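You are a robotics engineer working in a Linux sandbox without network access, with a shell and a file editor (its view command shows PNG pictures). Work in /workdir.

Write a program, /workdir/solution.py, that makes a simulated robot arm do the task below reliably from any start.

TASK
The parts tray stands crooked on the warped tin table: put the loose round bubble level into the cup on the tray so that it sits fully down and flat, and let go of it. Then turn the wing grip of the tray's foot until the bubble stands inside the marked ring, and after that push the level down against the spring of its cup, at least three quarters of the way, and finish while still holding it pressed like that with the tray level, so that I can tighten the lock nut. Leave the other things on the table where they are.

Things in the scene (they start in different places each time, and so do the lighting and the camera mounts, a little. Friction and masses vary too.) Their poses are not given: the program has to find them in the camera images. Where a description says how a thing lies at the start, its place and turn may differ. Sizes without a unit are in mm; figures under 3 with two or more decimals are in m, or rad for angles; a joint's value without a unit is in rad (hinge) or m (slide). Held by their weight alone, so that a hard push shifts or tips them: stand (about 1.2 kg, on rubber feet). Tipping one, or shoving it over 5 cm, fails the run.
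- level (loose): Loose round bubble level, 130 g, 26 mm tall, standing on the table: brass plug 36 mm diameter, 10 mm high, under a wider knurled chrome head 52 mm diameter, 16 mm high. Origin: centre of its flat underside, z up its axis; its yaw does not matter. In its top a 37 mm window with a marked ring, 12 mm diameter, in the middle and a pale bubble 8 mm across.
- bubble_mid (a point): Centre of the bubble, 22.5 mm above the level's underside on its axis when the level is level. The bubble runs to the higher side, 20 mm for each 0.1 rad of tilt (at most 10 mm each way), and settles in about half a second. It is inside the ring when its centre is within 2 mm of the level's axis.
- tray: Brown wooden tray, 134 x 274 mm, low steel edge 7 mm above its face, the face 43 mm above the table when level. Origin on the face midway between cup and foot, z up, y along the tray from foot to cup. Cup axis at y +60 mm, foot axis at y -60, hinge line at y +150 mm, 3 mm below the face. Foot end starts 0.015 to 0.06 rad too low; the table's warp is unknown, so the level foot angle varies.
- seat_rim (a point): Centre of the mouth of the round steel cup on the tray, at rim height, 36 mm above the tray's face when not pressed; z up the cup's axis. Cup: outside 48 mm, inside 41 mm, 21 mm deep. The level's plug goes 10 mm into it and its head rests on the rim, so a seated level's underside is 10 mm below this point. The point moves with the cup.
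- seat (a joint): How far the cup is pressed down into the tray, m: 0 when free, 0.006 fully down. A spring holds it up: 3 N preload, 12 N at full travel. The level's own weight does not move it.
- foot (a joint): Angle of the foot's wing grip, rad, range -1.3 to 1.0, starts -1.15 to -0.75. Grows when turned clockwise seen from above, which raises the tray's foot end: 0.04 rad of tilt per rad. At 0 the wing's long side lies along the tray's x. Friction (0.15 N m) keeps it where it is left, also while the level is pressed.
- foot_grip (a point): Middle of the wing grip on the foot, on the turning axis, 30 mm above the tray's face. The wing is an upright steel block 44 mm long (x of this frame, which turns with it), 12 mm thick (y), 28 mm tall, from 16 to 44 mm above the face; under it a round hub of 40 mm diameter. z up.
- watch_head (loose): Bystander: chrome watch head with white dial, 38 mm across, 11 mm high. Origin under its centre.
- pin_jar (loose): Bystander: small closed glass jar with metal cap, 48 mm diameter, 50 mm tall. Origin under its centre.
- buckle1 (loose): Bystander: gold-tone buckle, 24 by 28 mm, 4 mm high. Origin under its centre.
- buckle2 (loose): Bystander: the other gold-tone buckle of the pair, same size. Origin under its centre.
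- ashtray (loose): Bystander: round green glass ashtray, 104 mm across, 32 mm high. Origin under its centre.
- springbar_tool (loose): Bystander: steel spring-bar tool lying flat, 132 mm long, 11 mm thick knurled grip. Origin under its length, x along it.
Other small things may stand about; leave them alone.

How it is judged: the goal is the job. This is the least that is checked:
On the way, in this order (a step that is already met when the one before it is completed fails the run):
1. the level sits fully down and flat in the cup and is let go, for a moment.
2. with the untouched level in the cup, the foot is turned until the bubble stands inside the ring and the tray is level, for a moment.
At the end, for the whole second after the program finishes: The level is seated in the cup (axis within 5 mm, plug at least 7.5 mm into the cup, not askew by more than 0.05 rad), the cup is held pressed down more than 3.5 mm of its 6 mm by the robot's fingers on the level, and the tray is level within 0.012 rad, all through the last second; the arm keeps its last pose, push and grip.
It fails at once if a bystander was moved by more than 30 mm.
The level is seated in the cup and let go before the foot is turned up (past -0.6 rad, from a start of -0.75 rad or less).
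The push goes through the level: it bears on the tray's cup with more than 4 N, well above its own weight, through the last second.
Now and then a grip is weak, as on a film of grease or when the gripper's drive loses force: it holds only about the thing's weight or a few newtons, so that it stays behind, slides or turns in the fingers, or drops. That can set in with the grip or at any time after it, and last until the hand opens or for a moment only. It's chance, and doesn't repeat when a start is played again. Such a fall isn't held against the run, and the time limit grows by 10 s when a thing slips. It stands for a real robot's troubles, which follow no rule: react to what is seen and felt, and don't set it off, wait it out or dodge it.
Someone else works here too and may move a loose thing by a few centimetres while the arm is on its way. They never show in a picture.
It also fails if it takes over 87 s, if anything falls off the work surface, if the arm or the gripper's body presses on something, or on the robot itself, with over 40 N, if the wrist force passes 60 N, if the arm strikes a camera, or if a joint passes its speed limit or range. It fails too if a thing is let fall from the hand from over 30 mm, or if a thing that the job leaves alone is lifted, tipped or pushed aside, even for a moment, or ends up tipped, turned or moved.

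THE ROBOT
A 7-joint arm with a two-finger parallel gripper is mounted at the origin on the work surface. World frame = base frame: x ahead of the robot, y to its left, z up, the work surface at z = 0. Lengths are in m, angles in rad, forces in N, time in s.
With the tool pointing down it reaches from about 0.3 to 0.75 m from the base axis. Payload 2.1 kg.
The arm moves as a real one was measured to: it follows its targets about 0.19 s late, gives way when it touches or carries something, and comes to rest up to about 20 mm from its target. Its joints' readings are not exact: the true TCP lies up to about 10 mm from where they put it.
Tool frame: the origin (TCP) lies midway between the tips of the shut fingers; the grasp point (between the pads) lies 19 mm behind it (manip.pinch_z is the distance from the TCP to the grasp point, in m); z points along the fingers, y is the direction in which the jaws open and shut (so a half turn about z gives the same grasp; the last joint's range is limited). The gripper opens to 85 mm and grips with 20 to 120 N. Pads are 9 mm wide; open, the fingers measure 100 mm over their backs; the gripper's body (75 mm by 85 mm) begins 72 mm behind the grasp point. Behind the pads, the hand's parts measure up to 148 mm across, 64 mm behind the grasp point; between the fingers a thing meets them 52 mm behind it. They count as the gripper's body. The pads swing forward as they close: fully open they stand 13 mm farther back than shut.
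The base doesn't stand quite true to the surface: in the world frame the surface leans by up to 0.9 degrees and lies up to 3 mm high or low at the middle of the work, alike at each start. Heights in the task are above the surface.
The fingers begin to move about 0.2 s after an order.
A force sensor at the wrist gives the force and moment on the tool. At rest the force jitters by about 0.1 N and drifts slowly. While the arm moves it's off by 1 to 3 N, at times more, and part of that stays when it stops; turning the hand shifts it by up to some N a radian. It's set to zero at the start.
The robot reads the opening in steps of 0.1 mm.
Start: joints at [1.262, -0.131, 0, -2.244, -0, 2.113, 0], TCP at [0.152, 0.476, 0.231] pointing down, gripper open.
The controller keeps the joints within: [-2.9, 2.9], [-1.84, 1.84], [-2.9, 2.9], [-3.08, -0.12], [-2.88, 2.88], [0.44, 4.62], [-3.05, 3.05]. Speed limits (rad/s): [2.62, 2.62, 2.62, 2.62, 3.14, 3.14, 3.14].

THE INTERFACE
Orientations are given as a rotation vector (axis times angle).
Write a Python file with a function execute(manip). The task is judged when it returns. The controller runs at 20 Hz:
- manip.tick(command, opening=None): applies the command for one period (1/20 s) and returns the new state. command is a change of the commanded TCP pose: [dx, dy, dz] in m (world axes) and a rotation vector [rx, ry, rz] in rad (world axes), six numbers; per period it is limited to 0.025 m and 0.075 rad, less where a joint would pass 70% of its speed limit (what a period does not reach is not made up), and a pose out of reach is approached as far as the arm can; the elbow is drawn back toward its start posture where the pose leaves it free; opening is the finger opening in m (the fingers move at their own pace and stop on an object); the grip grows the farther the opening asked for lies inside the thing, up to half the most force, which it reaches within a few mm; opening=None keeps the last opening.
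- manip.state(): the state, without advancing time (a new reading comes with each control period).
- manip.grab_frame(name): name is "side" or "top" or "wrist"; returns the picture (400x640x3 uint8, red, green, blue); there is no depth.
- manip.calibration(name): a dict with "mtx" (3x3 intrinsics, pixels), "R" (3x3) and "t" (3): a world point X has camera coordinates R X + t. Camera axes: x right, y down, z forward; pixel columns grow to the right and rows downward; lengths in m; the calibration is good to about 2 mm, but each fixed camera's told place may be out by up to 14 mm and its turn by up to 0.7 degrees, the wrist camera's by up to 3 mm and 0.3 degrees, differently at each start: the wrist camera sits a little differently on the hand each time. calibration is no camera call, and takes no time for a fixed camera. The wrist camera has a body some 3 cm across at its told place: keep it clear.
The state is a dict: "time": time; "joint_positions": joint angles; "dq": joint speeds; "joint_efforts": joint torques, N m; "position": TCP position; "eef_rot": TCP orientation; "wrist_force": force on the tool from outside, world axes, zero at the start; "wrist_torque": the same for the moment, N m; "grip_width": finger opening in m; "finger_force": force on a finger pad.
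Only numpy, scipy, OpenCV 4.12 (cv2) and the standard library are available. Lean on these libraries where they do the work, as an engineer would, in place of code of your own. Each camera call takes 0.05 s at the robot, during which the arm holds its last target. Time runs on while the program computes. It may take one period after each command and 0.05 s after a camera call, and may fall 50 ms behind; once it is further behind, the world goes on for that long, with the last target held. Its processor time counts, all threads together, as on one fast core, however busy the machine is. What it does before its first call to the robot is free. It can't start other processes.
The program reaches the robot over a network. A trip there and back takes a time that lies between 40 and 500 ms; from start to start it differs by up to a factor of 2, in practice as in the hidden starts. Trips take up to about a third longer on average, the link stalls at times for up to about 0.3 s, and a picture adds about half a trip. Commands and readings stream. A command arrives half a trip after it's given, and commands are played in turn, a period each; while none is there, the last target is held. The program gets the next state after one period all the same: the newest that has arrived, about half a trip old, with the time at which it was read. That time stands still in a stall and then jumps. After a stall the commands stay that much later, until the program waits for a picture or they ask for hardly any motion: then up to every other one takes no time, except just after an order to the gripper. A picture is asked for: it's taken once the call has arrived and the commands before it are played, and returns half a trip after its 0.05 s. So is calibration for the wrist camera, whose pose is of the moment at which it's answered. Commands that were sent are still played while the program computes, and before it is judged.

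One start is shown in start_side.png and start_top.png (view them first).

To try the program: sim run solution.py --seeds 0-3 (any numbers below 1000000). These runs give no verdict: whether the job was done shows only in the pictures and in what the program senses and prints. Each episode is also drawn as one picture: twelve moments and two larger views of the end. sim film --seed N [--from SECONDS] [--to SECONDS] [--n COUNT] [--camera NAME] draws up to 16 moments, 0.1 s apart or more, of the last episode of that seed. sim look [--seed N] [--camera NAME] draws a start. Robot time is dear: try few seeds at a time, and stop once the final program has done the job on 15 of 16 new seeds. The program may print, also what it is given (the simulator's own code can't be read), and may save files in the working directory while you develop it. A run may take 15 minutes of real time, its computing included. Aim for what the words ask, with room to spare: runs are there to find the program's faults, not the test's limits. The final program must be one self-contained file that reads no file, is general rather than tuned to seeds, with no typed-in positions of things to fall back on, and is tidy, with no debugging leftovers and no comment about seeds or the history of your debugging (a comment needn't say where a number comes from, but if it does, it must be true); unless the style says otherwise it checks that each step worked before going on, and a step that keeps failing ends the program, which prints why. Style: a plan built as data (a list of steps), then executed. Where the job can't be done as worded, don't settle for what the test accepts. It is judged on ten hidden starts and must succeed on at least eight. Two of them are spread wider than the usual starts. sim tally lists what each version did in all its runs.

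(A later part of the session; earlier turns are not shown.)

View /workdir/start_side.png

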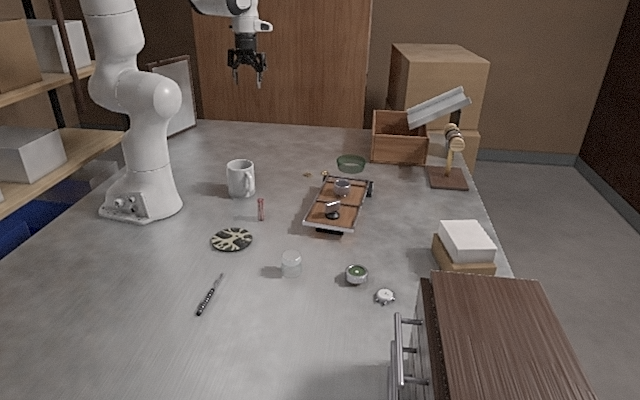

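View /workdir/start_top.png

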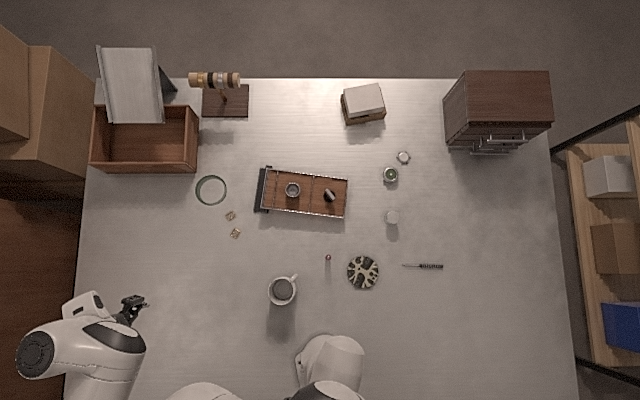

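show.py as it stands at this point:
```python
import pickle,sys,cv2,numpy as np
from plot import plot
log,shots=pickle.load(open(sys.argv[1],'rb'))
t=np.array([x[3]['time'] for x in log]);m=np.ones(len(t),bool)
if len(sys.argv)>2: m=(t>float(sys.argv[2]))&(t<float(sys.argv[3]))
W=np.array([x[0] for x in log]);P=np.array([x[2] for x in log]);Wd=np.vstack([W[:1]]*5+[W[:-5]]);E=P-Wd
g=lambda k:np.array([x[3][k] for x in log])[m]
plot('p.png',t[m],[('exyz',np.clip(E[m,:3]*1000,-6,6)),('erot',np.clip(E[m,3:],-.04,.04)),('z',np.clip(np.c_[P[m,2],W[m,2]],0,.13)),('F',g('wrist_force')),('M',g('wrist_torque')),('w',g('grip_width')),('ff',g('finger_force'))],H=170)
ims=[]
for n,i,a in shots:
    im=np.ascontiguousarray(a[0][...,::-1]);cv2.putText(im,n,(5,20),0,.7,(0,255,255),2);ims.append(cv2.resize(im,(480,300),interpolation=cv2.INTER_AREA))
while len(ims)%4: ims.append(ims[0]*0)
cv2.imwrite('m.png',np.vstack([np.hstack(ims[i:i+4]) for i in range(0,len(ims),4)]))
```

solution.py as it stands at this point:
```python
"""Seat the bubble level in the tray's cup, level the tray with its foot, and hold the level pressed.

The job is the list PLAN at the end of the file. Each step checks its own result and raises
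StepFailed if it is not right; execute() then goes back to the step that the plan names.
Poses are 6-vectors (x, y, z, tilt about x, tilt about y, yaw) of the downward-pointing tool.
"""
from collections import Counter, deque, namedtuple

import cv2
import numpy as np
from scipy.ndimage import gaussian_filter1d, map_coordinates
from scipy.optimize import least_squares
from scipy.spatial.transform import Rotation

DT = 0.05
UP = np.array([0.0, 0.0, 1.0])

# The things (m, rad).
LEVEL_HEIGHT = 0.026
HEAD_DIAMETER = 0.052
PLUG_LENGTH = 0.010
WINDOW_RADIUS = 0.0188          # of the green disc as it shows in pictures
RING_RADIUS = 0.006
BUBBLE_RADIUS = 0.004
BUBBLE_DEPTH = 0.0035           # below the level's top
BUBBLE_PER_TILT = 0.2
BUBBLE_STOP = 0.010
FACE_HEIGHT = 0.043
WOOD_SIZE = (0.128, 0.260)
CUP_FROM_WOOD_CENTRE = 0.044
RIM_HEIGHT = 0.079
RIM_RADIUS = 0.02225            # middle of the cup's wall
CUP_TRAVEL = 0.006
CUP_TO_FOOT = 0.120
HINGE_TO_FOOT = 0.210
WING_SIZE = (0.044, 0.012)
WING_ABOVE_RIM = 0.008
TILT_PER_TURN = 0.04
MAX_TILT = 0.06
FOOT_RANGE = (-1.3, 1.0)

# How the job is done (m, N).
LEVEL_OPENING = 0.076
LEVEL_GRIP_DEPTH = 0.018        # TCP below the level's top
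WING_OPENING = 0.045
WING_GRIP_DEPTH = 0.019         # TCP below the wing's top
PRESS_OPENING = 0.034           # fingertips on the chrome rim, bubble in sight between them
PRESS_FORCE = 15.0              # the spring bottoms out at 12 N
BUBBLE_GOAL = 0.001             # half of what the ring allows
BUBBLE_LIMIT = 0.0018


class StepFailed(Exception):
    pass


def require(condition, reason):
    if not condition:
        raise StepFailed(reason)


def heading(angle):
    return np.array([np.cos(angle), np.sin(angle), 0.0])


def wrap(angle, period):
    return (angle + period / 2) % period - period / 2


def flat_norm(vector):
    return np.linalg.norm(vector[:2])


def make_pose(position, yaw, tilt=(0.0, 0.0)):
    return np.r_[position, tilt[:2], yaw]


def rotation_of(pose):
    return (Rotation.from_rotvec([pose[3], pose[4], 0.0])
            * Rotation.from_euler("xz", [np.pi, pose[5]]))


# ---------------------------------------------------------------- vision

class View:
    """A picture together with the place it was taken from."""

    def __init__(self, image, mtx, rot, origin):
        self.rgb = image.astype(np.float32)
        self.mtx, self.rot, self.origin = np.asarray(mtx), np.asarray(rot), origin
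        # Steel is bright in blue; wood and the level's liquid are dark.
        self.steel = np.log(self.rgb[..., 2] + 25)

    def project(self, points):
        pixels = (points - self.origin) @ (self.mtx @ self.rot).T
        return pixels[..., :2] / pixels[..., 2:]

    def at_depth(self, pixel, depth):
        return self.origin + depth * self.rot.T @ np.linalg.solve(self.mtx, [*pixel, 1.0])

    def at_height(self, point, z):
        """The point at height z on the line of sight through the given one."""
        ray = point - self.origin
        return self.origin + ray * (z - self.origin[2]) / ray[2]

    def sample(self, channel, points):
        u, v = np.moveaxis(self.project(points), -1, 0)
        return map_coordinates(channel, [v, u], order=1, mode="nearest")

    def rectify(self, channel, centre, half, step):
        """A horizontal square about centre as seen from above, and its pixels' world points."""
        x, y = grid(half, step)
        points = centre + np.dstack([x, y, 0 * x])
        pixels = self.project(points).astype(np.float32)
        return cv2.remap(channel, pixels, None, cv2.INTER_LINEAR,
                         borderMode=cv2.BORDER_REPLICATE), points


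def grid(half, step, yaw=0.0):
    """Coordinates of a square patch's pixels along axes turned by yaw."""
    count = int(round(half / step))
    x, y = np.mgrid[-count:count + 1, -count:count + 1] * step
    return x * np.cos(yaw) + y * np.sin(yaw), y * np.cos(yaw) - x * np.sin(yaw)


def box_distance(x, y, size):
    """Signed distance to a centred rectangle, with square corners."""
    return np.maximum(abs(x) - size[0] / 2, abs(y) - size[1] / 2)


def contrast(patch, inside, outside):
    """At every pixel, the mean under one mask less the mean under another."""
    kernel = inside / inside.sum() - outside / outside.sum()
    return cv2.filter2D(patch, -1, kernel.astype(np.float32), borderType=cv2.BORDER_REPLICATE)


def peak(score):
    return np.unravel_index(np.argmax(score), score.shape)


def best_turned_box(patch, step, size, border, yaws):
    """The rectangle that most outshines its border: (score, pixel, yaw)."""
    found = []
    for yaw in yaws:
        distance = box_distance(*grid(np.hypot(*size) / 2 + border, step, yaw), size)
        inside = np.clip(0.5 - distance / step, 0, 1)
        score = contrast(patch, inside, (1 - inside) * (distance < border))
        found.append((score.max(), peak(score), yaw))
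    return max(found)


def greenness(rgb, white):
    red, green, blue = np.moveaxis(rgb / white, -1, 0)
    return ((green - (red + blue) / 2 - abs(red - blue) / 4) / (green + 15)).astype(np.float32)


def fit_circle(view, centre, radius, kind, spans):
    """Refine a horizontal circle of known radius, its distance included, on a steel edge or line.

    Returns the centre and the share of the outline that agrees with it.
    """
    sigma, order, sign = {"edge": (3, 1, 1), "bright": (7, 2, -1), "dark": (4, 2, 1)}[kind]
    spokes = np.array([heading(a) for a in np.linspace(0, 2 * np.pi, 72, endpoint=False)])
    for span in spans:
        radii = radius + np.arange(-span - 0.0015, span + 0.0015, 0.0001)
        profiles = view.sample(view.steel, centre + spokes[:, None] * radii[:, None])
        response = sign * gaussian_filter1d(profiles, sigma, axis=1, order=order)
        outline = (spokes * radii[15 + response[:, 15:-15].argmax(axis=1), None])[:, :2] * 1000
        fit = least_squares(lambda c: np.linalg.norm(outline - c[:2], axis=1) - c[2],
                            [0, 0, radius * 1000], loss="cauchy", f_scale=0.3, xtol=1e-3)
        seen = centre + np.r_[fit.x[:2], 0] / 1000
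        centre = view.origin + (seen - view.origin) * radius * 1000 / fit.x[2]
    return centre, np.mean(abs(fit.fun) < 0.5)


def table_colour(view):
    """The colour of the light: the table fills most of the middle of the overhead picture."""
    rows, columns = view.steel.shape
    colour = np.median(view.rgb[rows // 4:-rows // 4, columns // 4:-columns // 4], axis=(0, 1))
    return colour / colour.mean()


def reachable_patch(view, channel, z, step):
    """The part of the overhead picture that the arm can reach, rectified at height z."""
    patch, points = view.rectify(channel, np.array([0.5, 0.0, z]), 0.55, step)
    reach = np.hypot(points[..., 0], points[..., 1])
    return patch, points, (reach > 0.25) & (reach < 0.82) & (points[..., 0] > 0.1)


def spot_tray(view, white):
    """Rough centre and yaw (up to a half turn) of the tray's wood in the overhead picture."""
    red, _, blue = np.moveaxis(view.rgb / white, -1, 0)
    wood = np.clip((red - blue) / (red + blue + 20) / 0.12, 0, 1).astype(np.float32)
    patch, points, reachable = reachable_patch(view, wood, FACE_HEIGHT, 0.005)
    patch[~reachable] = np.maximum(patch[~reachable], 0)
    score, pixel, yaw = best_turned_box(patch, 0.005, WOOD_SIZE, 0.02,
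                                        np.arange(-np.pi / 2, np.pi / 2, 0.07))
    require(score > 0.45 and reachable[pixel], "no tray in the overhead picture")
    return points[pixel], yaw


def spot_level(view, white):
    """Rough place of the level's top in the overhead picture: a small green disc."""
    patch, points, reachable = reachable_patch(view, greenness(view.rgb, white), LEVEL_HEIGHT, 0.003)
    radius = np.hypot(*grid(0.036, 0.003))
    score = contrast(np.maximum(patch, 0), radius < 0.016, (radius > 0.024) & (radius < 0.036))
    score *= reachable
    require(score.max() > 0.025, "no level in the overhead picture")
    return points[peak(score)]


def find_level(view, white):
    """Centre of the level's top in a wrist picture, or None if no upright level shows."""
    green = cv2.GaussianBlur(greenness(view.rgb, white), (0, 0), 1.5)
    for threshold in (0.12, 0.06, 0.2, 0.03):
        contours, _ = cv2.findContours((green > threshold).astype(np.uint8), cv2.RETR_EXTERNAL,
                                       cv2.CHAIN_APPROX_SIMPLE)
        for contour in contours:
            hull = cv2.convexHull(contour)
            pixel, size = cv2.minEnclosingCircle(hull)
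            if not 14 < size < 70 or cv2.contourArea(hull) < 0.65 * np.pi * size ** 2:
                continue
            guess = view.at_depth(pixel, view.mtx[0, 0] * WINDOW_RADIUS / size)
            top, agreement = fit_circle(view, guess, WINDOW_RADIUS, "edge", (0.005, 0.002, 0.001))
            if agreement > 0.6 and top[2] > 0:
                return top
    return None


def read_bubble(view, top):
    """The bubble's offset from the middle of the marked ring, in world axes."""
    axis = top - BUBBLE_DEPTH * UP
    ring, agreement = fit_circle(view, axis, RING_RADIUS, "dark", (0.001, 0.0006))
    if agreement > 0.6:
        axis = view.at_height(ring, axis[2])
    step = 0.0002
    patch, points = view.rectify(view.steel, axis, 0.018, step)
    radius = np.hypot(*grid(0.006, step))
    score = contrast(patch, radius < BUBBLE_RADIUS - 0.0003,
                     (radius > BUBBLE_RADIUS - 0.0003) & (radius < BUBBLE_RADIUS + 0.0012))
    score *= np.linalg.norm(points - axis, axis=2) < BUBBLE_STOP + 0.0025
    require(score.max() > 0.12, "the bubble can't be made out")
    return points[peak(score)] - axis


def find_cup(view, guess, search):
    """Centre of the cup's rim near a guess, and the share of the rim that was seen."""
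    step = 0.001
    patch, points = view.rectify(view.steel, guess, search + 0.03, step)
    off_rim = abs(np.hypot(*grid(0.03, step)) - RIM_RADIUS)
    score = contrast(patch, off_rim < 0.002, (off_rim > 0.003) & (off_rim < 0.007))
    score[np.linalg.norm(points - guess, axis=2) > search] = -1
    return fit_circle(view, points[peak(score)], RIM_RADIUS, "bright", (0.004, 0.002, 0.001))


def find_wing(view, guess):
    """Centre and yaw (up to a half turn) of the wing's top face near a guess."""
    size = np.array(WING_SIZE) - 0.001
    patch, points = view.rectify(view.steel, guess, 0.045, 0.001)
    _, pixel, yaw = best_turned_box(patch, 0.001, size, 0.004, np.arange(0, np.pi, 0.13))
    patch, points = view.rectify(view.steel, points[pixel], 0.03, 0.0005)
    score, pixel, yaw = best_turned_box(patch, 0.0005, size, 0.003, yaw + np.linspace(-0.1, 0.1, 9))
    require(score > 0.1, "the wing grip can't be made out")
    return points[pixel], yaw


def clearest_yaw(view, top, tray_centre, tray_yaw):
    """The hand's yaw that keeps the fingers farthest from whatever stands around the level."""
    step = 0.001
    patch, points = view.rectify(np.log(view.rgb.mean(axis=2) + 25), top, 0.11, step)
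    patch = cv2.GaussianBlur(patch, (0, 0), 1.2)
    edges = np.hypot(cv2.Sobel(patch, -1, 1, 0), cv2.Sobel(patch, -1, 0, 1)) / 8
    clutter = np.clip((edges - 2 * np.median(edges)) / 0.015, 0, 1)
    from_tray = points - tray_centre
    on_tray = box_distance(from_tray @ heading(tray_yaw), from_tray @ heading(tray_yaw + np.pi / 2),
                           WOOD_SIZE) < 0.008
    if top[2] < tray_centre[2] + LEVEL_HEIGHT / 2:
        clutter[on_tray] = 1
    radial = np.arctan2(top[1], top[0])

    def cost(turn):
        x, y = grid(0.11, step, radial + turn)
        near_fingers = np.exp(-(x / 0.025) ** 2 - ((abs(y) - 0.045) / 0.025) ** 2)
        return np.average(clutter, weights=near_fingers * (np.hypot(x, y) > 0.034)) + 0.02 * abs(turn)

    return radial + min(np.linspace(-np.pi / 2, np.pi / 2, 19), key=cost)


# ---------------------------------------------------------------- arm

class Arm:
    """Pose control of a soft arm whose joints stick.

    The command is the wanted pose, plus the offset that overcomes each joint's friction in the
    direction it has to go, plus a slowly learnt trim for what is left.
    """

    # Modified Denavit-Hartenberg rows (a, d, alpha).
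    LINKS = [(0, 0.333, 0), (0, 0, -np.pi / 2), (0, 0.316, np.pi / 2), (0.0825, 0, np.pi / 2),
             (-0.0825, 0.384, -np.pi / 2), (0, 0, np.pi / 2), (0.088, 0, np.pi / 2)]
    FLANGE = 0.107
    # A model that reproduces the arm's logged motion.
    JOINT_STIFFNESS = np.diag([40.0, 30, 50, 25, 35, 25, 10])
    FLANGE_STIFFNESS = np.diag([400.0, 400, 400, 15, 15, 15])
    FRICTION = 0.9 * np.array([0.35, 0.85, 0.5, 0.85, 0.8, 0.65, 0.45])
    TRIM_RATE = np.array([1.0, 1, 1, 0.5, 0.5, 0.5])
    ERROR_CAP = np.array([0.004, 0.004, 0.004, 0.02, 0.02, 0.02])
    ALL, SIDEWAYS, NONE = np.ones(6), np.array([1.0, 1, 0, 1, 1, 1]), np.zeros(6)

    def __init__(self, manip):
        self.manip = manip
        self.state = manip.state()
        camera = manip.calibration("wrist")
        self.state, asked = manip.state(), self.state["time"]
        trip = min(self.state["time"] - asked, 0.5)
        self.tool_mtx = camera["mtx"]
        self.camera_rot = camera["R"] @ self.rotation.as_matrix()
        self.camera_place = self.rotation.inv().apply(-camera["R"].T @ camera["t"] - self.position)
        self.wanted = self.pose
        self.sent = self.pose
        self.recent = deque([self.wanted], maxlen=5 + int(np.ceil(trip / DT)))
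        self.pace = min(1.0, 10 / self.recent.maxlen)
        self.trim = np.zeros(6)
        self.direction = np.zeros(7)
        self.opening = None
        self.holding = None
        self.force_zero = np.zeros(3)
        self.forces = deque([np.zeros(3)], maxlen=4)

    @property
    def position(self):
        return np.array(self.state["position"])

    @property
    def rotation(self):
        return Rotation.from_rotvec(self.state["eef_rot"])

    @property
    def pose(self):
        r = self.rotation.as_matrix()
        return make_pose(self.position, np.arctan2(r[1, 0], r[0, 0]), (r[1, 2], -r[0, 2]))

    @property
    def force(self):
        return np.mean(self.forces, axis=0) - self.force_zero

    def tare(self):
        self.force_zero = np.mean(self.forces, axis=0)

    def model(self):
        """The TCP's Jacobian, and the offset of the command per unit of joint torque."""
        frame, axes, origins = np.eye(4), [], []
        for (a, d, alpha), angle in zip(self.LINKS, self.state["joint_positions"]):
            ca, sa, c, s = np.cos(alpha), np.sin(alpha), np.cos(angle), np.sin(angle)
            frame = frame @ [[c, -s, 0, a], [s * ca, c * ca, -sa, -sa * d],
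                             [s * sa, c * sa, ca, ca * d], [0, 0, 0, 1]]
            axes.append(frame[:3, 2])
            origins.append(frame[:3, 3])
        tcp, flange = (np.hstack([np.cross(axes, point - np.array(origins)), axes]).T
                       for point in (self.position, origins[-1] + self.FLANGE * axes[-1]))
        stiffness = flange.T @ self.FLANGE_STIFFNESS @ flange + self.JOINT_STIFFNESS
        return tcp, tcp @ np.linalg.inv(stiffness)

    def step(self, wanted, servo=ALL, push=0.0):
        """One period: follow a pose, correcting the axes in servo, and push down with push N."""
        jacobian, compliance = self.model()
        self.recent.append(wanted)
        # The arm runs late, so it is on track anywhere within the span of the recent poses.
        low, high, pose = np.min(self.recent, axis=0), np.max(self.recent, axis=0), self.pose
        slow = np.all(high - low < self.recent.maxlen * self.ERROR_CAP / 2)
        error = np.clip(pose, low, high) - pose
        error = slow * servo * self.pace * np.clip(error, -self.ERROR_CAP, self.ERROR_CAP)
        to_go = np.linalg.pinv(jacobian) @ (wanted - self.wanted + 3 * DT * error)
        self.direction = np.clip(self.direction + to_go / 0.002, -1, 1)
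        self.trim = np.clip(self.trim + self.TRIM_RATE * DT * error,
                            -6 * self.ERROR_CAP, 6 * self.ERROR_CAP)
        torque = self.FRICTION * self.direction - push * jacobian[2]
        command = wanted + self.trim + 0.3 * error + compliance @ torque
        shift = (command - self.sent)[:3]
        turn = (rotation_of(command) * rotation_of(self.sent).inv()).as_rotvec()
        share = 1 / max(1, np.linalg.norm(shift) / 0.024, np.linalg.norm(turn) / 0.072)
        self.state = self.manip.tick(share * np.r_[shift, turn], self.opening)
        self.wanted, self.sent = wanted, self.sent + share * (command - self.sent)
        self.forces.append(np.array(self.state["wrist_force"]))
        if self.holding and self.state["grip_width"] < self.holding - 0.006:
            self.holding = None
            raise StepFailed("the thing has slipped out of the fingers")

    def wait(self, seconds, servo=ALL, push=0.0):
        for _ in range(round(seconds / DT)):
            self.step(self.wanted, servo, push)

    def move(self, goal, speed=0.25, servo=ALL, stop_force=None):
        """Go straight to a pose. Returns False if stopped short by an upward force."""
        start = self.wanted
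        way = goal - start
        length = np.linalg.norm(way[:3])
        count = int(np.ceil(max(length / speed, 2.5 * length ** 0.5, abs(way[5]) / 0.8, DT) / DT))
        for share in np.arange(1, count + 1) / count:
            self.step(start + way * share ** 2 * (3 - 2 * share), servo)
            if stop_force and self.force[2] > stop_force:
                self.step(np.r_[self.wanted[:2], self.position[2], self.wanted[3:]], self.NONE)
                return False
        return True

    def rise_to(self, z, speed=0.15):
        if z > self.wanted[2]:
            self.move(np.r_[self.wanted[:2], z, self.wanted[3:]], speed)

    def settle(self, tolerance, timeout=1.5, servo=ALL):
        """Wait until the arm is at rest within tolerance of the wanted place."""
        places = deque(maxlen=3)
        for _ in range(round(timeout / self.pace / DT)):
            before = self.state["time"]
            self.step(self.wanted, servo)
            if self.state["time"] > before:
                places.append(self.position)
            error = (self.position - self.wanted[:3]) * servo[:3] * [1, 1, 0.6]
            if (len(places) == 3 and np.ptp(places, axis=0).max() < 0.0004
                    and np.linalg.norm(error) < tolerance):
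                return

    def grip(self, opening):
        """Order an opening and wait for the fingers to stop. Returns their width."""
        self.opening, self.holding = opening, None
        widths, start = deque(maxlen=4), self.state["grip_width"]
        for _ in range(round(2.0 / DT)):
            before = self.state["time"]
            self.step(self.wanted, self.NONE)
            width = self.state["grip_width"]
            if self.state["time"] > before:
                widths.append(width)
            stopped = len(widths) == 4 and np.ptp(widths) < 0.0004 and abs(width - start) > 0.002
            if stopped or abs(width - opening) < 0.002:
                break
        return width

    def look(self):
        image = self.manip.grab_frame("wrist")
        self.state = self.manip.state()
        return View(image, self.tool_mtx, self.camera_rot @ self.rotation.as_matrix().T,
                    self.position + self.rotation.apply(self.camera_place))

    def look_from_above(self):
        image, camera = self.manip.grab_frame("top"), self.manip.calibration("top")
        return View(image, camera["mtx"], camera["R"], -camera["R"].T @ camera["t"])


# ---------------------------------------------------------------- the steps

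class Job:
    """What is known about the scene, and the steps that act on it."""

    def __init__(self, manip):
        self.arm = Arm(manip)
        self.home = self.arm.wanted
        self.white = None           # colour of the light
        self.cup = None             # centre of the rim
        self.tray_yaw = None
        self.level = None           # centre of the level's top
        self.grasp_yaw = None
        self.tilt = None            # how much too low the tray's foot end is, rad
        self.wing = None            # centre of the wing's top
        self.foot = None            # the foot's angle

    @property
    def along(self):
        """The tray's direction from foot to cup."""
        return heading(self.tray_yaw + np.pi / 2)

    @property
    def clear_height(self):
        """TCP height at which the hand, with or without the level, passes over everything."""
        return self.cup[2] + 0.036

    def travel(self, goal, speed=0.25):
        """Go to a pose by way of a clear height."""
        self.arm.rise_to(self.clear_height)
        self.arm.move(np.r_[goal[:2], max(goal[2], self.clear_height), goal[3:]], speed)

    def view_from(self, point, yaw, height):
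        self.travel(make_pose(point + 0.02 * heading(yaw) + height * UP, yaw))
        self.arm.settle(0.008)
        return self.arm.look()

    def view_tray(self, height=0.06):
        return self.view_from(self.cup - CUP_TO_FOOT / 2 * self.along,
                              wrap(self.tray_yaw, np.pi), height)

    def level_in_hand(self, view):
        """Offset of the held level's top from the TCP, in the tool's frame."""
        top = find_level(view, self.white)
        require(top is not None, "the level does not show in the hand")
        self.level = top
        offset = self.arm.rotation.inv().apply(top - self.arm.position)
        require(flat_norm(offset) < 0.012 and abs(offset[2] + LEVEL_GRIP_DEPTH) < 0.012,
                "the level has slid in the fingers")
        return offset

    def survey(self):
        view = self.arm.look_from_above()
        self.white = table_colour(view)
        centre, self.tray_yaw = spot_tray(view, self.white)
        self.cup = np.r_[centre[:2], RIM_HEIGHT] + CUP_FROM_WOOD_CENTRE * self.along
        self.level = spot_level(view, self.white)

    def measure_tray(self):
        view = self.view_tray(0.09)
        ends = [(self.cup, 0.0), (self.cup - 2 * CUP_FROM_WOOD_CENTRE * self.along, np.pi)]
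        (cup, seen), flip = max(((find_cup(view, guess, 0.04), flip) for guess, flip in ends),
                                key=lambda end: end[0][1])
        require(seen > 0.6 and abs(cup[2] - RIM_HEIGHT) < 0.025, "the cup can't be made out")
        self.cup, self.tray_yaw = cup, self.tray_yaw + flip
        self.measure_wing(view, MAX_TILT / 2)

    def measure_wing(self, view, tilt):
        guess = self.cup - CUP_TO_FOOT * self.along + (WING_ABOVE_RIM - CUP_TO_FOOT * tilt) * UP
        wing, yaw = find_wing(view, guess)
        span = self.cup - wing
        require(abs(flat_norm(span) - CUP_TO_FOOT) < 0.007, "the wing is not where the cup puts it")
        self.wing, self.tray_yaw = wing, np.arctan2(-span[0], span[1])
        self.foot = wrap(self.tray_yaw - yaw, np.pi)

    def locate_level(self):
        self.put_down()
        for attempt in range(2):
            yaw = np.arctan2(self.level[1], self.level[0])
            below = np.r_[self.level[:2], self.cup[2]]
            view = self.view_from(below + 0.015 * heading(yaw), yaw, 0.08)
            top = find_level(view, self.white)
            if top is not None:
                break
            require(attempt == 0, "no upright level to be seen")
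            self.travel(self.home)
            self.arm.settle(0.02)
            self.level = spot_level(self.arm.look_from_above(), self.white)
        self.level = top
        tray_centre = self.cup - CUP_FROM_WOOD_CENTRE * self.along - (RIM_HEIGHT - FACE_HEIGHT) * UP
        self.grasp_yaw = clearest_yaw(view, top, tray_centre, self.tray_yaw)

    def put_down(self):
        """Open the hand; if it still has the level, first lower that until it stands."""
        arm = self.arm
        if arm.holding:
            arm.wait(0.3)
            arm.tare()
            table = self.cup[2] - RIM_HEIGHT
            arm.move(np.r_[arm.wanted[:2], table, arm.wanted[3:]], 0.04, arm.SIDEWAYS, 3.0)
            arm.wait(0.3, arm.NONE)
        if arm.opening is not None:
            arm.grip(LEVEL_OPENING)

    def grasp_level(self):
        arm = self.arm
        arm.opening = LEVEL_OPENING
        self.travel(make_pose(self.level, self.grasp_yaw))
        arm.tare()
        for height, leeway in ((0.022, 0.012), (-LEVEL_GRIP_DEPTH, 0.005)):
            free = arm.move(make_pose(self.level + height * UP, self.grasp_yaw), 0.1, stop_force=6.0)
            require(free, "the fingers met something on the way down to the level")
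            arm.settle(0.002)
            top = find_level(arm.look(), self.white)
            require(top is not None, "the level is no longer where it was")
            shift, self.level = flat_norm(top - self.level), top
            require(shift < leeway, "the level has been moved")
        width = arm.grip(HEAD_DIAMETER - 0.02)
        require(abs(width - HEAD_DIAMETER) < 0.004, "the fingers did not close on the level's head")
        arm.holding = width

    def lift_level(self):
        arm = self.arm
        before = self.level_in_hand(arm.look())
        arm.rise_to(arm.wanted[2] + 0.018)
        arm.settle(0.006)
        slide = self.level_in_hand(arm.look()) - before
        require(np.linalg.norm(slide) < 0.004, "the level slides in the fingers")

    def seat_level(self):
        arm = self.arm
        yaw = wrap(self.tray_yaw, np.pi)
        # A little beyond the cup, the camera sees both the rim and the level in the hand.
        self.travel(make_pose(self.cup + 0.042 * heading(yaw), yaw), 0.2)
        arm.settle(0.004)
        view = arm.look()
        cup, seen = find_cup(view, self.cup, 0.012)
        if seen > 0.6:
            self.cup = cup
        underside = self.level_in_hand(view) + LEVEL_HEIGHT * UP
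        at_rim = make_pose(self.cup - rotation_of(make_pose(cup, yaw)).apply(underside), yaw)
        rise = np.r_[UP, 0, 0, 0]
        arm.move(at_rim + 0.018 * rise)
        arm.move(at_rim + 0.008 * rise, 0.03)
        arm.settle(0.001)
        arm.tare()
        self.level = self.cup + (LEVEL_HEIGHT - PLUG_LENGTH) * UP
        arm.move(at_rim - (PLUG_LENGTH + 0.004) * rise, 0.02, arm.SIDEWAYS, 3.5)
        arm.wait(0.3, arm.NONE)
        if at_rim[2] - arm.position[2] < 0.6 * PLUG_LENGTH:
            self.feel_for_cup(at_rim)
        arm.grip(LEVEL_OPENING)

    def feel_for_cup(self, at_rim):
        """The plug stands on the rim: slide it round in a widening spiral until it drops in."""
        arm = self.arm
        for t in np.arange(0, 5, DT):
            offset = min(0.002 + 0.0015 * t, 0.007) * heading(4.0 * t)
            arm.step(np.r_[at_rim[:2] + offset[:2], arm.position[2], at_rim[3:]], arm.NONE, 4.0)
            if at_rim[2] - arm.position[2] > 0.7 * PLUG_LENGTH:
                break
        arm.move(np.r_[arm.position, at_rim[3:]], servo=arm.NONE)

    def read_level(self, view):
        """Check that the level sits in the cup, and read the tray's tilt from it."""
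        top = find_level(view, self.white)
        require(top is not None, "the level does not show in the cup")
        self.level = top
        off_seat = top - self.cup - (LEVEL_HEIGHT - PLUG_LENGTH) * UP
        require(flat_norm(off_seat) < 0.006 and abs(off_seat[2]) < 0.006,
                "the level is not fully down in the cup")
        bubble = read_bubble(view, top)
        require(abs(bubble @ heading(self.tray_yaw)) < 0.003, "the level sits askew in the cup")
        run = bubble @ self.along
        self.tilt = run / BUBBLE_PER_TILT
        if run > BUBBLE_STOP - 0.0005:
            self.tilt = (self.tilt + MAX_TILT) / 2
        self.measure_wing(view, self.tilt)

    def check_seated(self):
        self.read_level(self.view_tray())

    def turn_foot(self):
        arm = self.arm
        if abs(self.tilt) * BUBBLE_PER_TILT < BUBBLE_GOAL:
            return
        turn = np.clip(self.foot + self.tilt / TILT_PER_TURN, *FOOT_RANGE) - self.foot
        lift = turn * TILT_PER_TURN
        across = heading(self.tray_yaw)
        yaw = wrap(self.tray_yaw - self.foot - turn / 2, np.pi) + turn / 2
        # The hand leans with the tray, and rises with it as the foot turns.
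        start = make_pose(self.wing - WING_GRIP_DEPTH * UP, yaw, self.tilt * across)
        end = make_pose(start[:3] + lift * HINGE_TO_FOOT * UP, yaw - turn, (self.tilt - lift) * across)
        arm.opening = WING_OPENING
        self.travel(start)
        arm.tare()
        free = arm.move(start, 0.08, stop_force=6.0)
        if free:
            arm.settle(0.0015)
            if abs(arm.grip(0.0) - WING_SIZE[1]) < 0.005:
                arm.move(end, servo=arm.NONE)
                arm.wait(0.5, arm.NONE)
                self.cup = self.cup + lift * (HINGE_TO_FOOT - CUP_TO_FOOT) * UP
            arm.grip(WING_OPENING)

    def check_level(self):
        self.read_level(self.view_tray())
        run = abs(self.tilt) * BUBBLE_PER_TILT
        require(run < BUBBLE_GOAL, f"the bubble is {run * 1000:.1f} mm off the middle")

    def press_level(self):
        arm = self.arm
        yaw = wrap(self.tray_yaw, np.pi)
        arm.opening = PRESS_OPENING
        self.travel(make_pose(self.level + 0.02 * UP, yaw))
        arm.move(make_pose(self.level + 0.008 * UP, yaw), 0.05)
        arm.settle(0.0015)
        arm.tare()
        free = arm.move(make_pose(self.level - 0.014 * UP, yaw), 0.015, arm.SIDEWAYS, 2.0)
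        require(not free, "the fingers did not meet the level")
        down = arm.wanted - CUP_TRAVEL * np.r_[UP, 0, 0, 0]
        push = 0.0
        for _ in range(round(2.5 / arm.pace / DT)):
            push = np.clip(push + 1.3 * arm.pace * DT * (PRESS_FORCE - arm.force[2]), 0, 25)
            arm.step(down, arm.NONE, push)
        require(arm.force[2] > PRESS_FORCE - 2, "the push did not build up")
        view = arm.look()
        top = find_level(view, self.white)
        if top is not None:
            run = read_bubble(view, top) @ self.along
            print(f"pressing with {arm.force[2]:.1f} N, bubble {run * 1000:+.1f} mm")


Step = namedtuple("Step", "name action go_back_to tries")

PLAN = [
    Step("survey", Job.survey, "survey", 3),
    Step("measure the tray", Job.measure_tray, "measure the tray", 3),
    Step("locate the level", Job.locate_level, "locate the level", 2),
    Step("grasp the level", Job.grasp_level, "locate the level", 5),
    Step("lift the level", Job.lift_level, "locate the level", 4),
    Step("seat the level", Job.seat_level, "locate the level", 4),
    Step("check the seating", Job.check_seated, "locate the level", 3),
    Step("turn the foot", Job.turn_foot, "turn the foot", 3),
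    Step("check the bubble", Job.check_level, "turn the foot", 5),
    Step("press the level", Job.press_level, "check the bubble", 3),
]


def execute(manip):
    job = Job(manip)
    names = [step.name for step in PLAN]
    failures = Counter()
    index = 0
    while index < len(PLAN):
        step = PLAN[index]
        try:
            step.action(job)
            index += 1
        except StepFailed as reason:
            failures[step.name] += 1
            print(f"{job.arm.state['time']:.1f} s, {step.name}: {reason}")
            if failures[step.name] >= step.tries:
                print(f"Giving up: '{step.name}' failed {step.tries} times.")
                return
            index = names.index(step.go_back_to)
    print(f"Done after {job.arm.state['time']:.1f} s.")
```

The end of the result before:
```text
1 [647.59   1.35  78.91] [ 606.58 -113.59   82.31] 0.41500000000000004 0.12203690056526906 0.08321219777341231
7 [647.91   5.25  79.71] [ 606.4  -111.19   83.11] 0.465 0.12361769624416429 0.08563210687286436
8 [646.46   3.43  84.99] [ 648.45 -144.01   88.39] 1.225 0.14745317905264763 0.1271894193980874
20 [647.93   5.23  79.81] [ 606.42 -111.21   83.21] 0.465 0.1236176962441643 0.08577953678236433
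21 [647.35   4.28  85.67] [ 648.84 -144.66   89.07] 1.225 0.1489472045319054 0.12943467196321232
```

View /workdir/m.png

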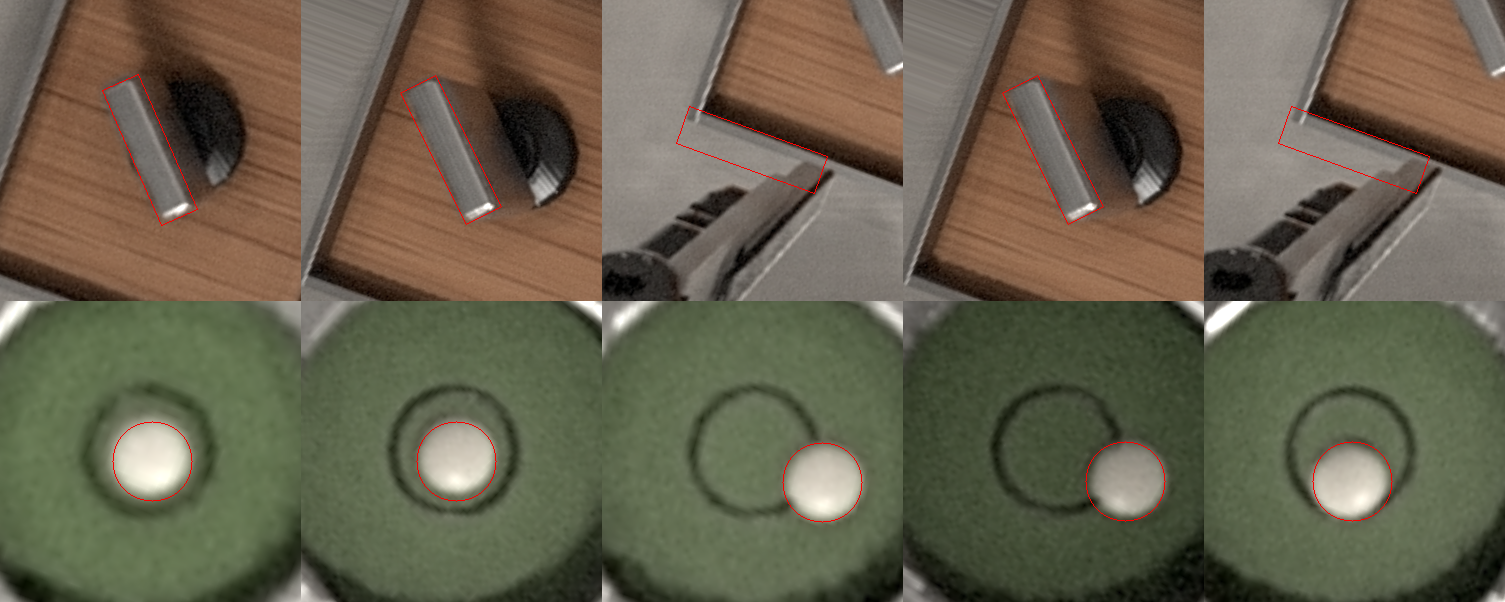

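```bash
cd /workdir; python3 - <<'E'
s=open('solution.py').read()
def R(a,b):
    global s
    assert s.count(a)==1,(s.count(a),a); s=s.replace(a,b)
R("RIM_RADIUS = 0.02225            # middle of the cup's wall","RIM_RADIUS = 0.02155            # of the bright line that the rim shows in pictures")
R('''def best_turned_box(patch, step, size, border, yaws):
    """The rectangle that most outshines its border: (score, pixel, yaw)."""''','''def best_turned_box(patch, allowed, step, size, border, yaws):
    """The rectangle, centred on an allowed pixel, that most outshines its border.

    Returns (score, pixel, yaw).
    """''')
R("(1 - inside) * (distance < border))\n","(1 - inside) * (distance < border)) * allowed\n")
R('''    patch[~reachable] = np.maximum(patch[~reachable], 0)
    score, pixel, yaw = best_turned_box(patch, 0.005, WOOD_SIZE, 0.02,
                                        np.arange(-np.pi / 2, np.pi / 2, 0.07))
    require(score > 0.45 and reachable[pixel],''','''    score, pixel, yaw = best_turned_box(patch, reachable, 0.005, WOOD_SIZE, 0.02,
                                        np.arange(-np.pi / 2, np.pi / 2, 0.05))
    require(score > 0.45,''')
a=s.index("    size = np.array(WING_SIZE) - 0.001");b=s.index("    require(score > 0.1, \"the wing")
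s=s[:a]+'''    centre, yaw = guess, 0.0
    for step, search, turns in ((0.001, 0.016, np.arange(0, np.pi, 0.13)),
                                (0.0005, 0.003, np.linspace(-0.1, 0.1, 9))):
        patch, points = view.rectify(view.steel, centre, search + 0.028, step)
        near = np.linalg.norm(points - centre, axis=2) < search
        score, pixel, yaw = best_turned_box(patch, near, step, np.array(WING_SIZE) - 0.001, 0.003,
                                            yaw + turns)
        centre = points[pixel]
'''+s[b:]
R('''can't be made out")
    return points[pixel], yaw''','''can't be made out")
    return centre, yaw''')
R("2.5 * length ** 0.5","3 * length ** 0.5")
a=s.index('        """Order an opening and wait');b=s.index("    def look(self):")
s=s[:a]+'''        """Open, or gently close, the fingers and wait until they stop. Returns their width."""
        self.holding = None
        self.opening = self.state["grip_width"]
        widths = deque(maxlen=self.recent.maxlen + 2)
        for _ in range(round(3.0 / DT)):
            self.opening = max(opening, self.opening - 0.003)
            before = self.state["time"]
            self.step(self.wanted, self.NONE)
            width = self.state["grip_width"]
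            if self.state["time"] > before:
                widths.append(width)
            stopped = len(widths) == widths.maxlen and np.ptp(widths) < 0.001
            if abs(width - opening) < 0.002 or (stopped and self.state["finger_force"] > 0):
                break
        return width

'''+s[b:]
R("        self.foot = None            # the foot's angle\n","        self.foot = None            # the foot's angle\n        self.tray_view = None       # the picture in which the tilt was read\n")
a=s.index("        self.measure_wing(view, MAX_TILT / 2)");b=s.index("    def locate_level")
s=s[:a]+'''        span = cup - self.wing_beside(view, cup, MAX_TILT / 2)[0]
        self.tray_yaw = np.arctan2(-span[0], span[1])

    def wing_beside(self, view, cup, tilt):
        """Centre of the wing's top and the foot's angle, given where a picture shows the cup."""
        guess = cup - CUP_TO_FOOT * self.along + (WING_ABOVE_RIM - CUP_TO_FOOT * tilt) * UP
        wing, yaw = find_wing(view, guess)
        require(abs(flat_norm(cup - wing) - CUP_TO_FOOT) < 0.008, "the wing is not where it belongs")
        return wing, wrap(self.tray_yaw - yaw, np.pi)

'''+s[b:]
R("        self.wing = None            # centre of the wing's top\n        self.foot = None            # the foot's angle\n","")
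R("self.grasp_yaw), 0.1, stop_force=6.0)","self.grasp_yaw), 0.06, stop_force=6.0)")
R("arm.grip(HEAD_DIAMETER - 0.02)","arm.grip(HEAD_DIAMETER - 0.016)")
R("abs(width - HEAD_DIAMETER) < 0.004","abs(width - HEAD_DIAMETER) < 0.007")
R('''    def read_level(self, view):
        """Check that the level sits in the cup, and read the tray's tilt from it."""
''','''    def read_level(self):
        """Check that the level sits in the cup, and read the tray's tilt from it."""
        view = self.tray_view = self.view_tray()
''')
a=s.index("        self.measure_wing(view, self.tilt)");b=s.index("    def press_level")
s=s[:a]+'''
    def turn_foot(self):
        arm = self.arm
        if abs(self.tilt) * BUBBLE_PER_TILT < BUBBLE_GOAL:
            return
        cup = self.level - (LEVEL_HEIGHT - PLUG_LENGTH) * UP
        wing, foot = self.wing_beside(self.tray_view, cup, self.tilt)
        turn = np.clip(foot + self.tilt / TILT_PER_TURN, *FOOT_RANGE) - foot
        lift = turn * TILT_PER_TURN
        across = heading(self.tray_yaw)
        yaw = wrap(self.tray_yaw - foot - turn / 2, np.pi) + turn / 2
        # The hand leans with the tray, and rises with it as the foot turns.
        start = make_pose(wing - WING_GRIP_DEPTH * UP, yaw, self.tilt * across)
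        end = make_pose(start[:3] + lift * HINGE_TO_FOOT * UP, yaw - turn, (self.tilt - lift) * across)
        arm.opening = WING_OPENING
        self.travel(start)
        arm.settle(0.004)
        arm.tare()
        require(arm.move(start, 0.05, stop_force=6.0), "the fingers met something above the wing")
        arm.settle(0.0015)
        gripped = abs(arm.grip(0.0) - WING_SIZE[1]) < 0.007
        if gripped:
            arm.move(end, servo=arm.NONE)
            arm.wait(0.5, arm.NONE)
            self.cup = self.cup + lift * (HINGE_TO_FOOT - CUP_TO_FOOT) * UP
        arm.grip(WING_OPENING)
        require(gripped, "the fingers did not close on the wing")

    def check_bubble(self):
        run = abs(self.tilt) * BUBBLE_PER_TILT
        require(run < BUBBLE_GOAL, f"the bubble is {run * 1000:.1f} mm off the middle")

'''+s[b:]
a=s.index('    Step("check the seating"');b=s.index("]\n\n\ndef execute")
s=s[:a]+'''    Step("read the level", Job.read_level, "locate the level", 3),
    Step("turn the foot", Job.turn_foot, "read the level", 3),
    Step("read the level again", Job.read_level, "locate the level", 2),
    Step("check the bubble", Job.check_bubble, "turn the foot", 5),
    Step("press the level", Job.press_level, "read the level again", 3),
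'''+s[b:]
open('solution.py','w').write(s)
w=open('wrap.txt').read().replace("'foot',g(job.foot),","").replace("np.array(v)*1000","np.round(np.array(v)*1000,1)")
open('wrap.txt','w').write(w)
E
cat solution.py wrap.txt > dev.py; sim run dev.py --seeds 1; python3 show.py $(ls -t d/r*.pkl|head -1)
```

View /workdir/m.png

View /workdir/p.png

```text
seed 1: ran (60.85 s, 0.42 s of it while the program computed)
  peaks (forces smoothed over 0.04 s; joint_speed as a share of its limit): {'wrist_N': 14.5, 'joint_speed': 0.39}
  printed:
        0.0 survey             cup [632.9 187.3  79. ] lev [ 545. -303.   26.] tcp [151.8 476.  229.2] tilt None F [0. 0. 0.] W 6
        4.1 measure the tray   cup [650.8 160.5  85.7] lev [ 545. -303.   26.] tcp [671.  136.4 166.7] tilt None F [-4.   0.1 -0.5] W 6
        7.9 locate the level   cup [650.8 160.5  85.7] lev [ 558.6 -333.7   38.4] tcp [ 577.5 -318.   164.9] tilt None F [-6.   1.5  0.1] W 6
       13.4 grasp the level    cup [650.8 160.5  85.7] lev [ 558.5 -328.4   38. ] tcp [ 560.3 -328.8   19.6] tilt None F [-0.1  0.4  0.9] W 6
       14.3 lift the level     cup [650.8 160.5  85.7] lev [ 556.9 -329.    37.9] tcp [ 559.7 -331.9   38. ] tilt None F [-0.1  0.5  2.1] W 6
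    14.3 s, lift the level: the thing has slipped out of the fingers
       17.4 locate the level   cup [650.8 160.5  85.7] lev [ 552.8 -330.7   37.7] tcp [ 587.4 -347.3  165.9] tilt None F [ 0.1 -1.3 -0.1] W 6
       22.6 grasp the level    cup [650.8 160.5  85.7] lev [ 552.4 -325.3   38.2] tcp [ 554.6 -326.6   21.3] tilt None F [-0.3  1.  -1.2] W 6
       23.9 lift the level     cup [650.8 160.5  85.7] lev [ 550.5 -325.8   53.7] tcp [ 553.9 -326.1   37.2] tilt None F [-0.3  1.2 -1.8] W 6
       33.5 seat the level     cup [651.2 160.5  87. ] lev [651.2 160.5 103. ] tcp [651.7 162.6  86.4] tilt None F [-0.2  0.1  1.8] W 6
       35.7 read the level     cup [651.2 160.5  87. ] lev [651.3 156.7  98.9] tcp [689.2 107.4 148.9] tilt 43.0 F [-0.2  0.2  1.6] W 6
       43.6 turn the foot      cup [651.2 160.5  90.9] lev [651.3 156.7  98.9] tcp [686.5  46.9  74.3] tilt 43.0 F [-4.3 -0.6  0.4] W 6
       45.9 read the level again cup [651.2 160.5  90.9] lev [653.1 158.7 101.8] tcp [689.7 112.  152.8] tilt 5.1 F [-4.  -0.6  0.3] W 6
       45.9 check the bubble   cup [651.2 160.5  90.9] lev [653.1 158.7 101.8] tcp [689.7 112.  152.8] tilt 5.1 F [-4.  -0.6  0.3] W 6
    45.9 s, check the bubble: the bubble is 1.0 mm off the middle
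       51.2 turn the foot      cup [651.2 160.5  91.4] lev [653.1 158.7 101.8] tcp [690.7  49.2  73.9] tilt 5.1 F [-0.3  0.   0.1] W 6
       53.3 read the level again cup [651.2 160.5  91.4] lev [653.1 159.2 101.9] tcp [688.9 112.3 151.9] tilt 0.0 F [0.3 0.2 0.3] W 6
       53.3 check the bubble   cup [651.2 160.5  91.4] lev [653.1 159.2 101.9] tcp [688.9 112.3 151.9] tilt 0.0 F [0.3 0.2 0.3] W 6
    pressing with 14.9 N, bubble +1.9 mm
       59.5 press the level    cup [651.2 160.5  91.4] lev [653.1 159.2 101.9] tcp [653.5 158.6  95.4] tilt 0.0 F [-0.1 -0.3 14.9] W 6
    Done after 59.5 s.
       d/r95f77d21.pkl
seed 1 drawn, picture: /workdir/pics/film_4_1.png
1 run
```

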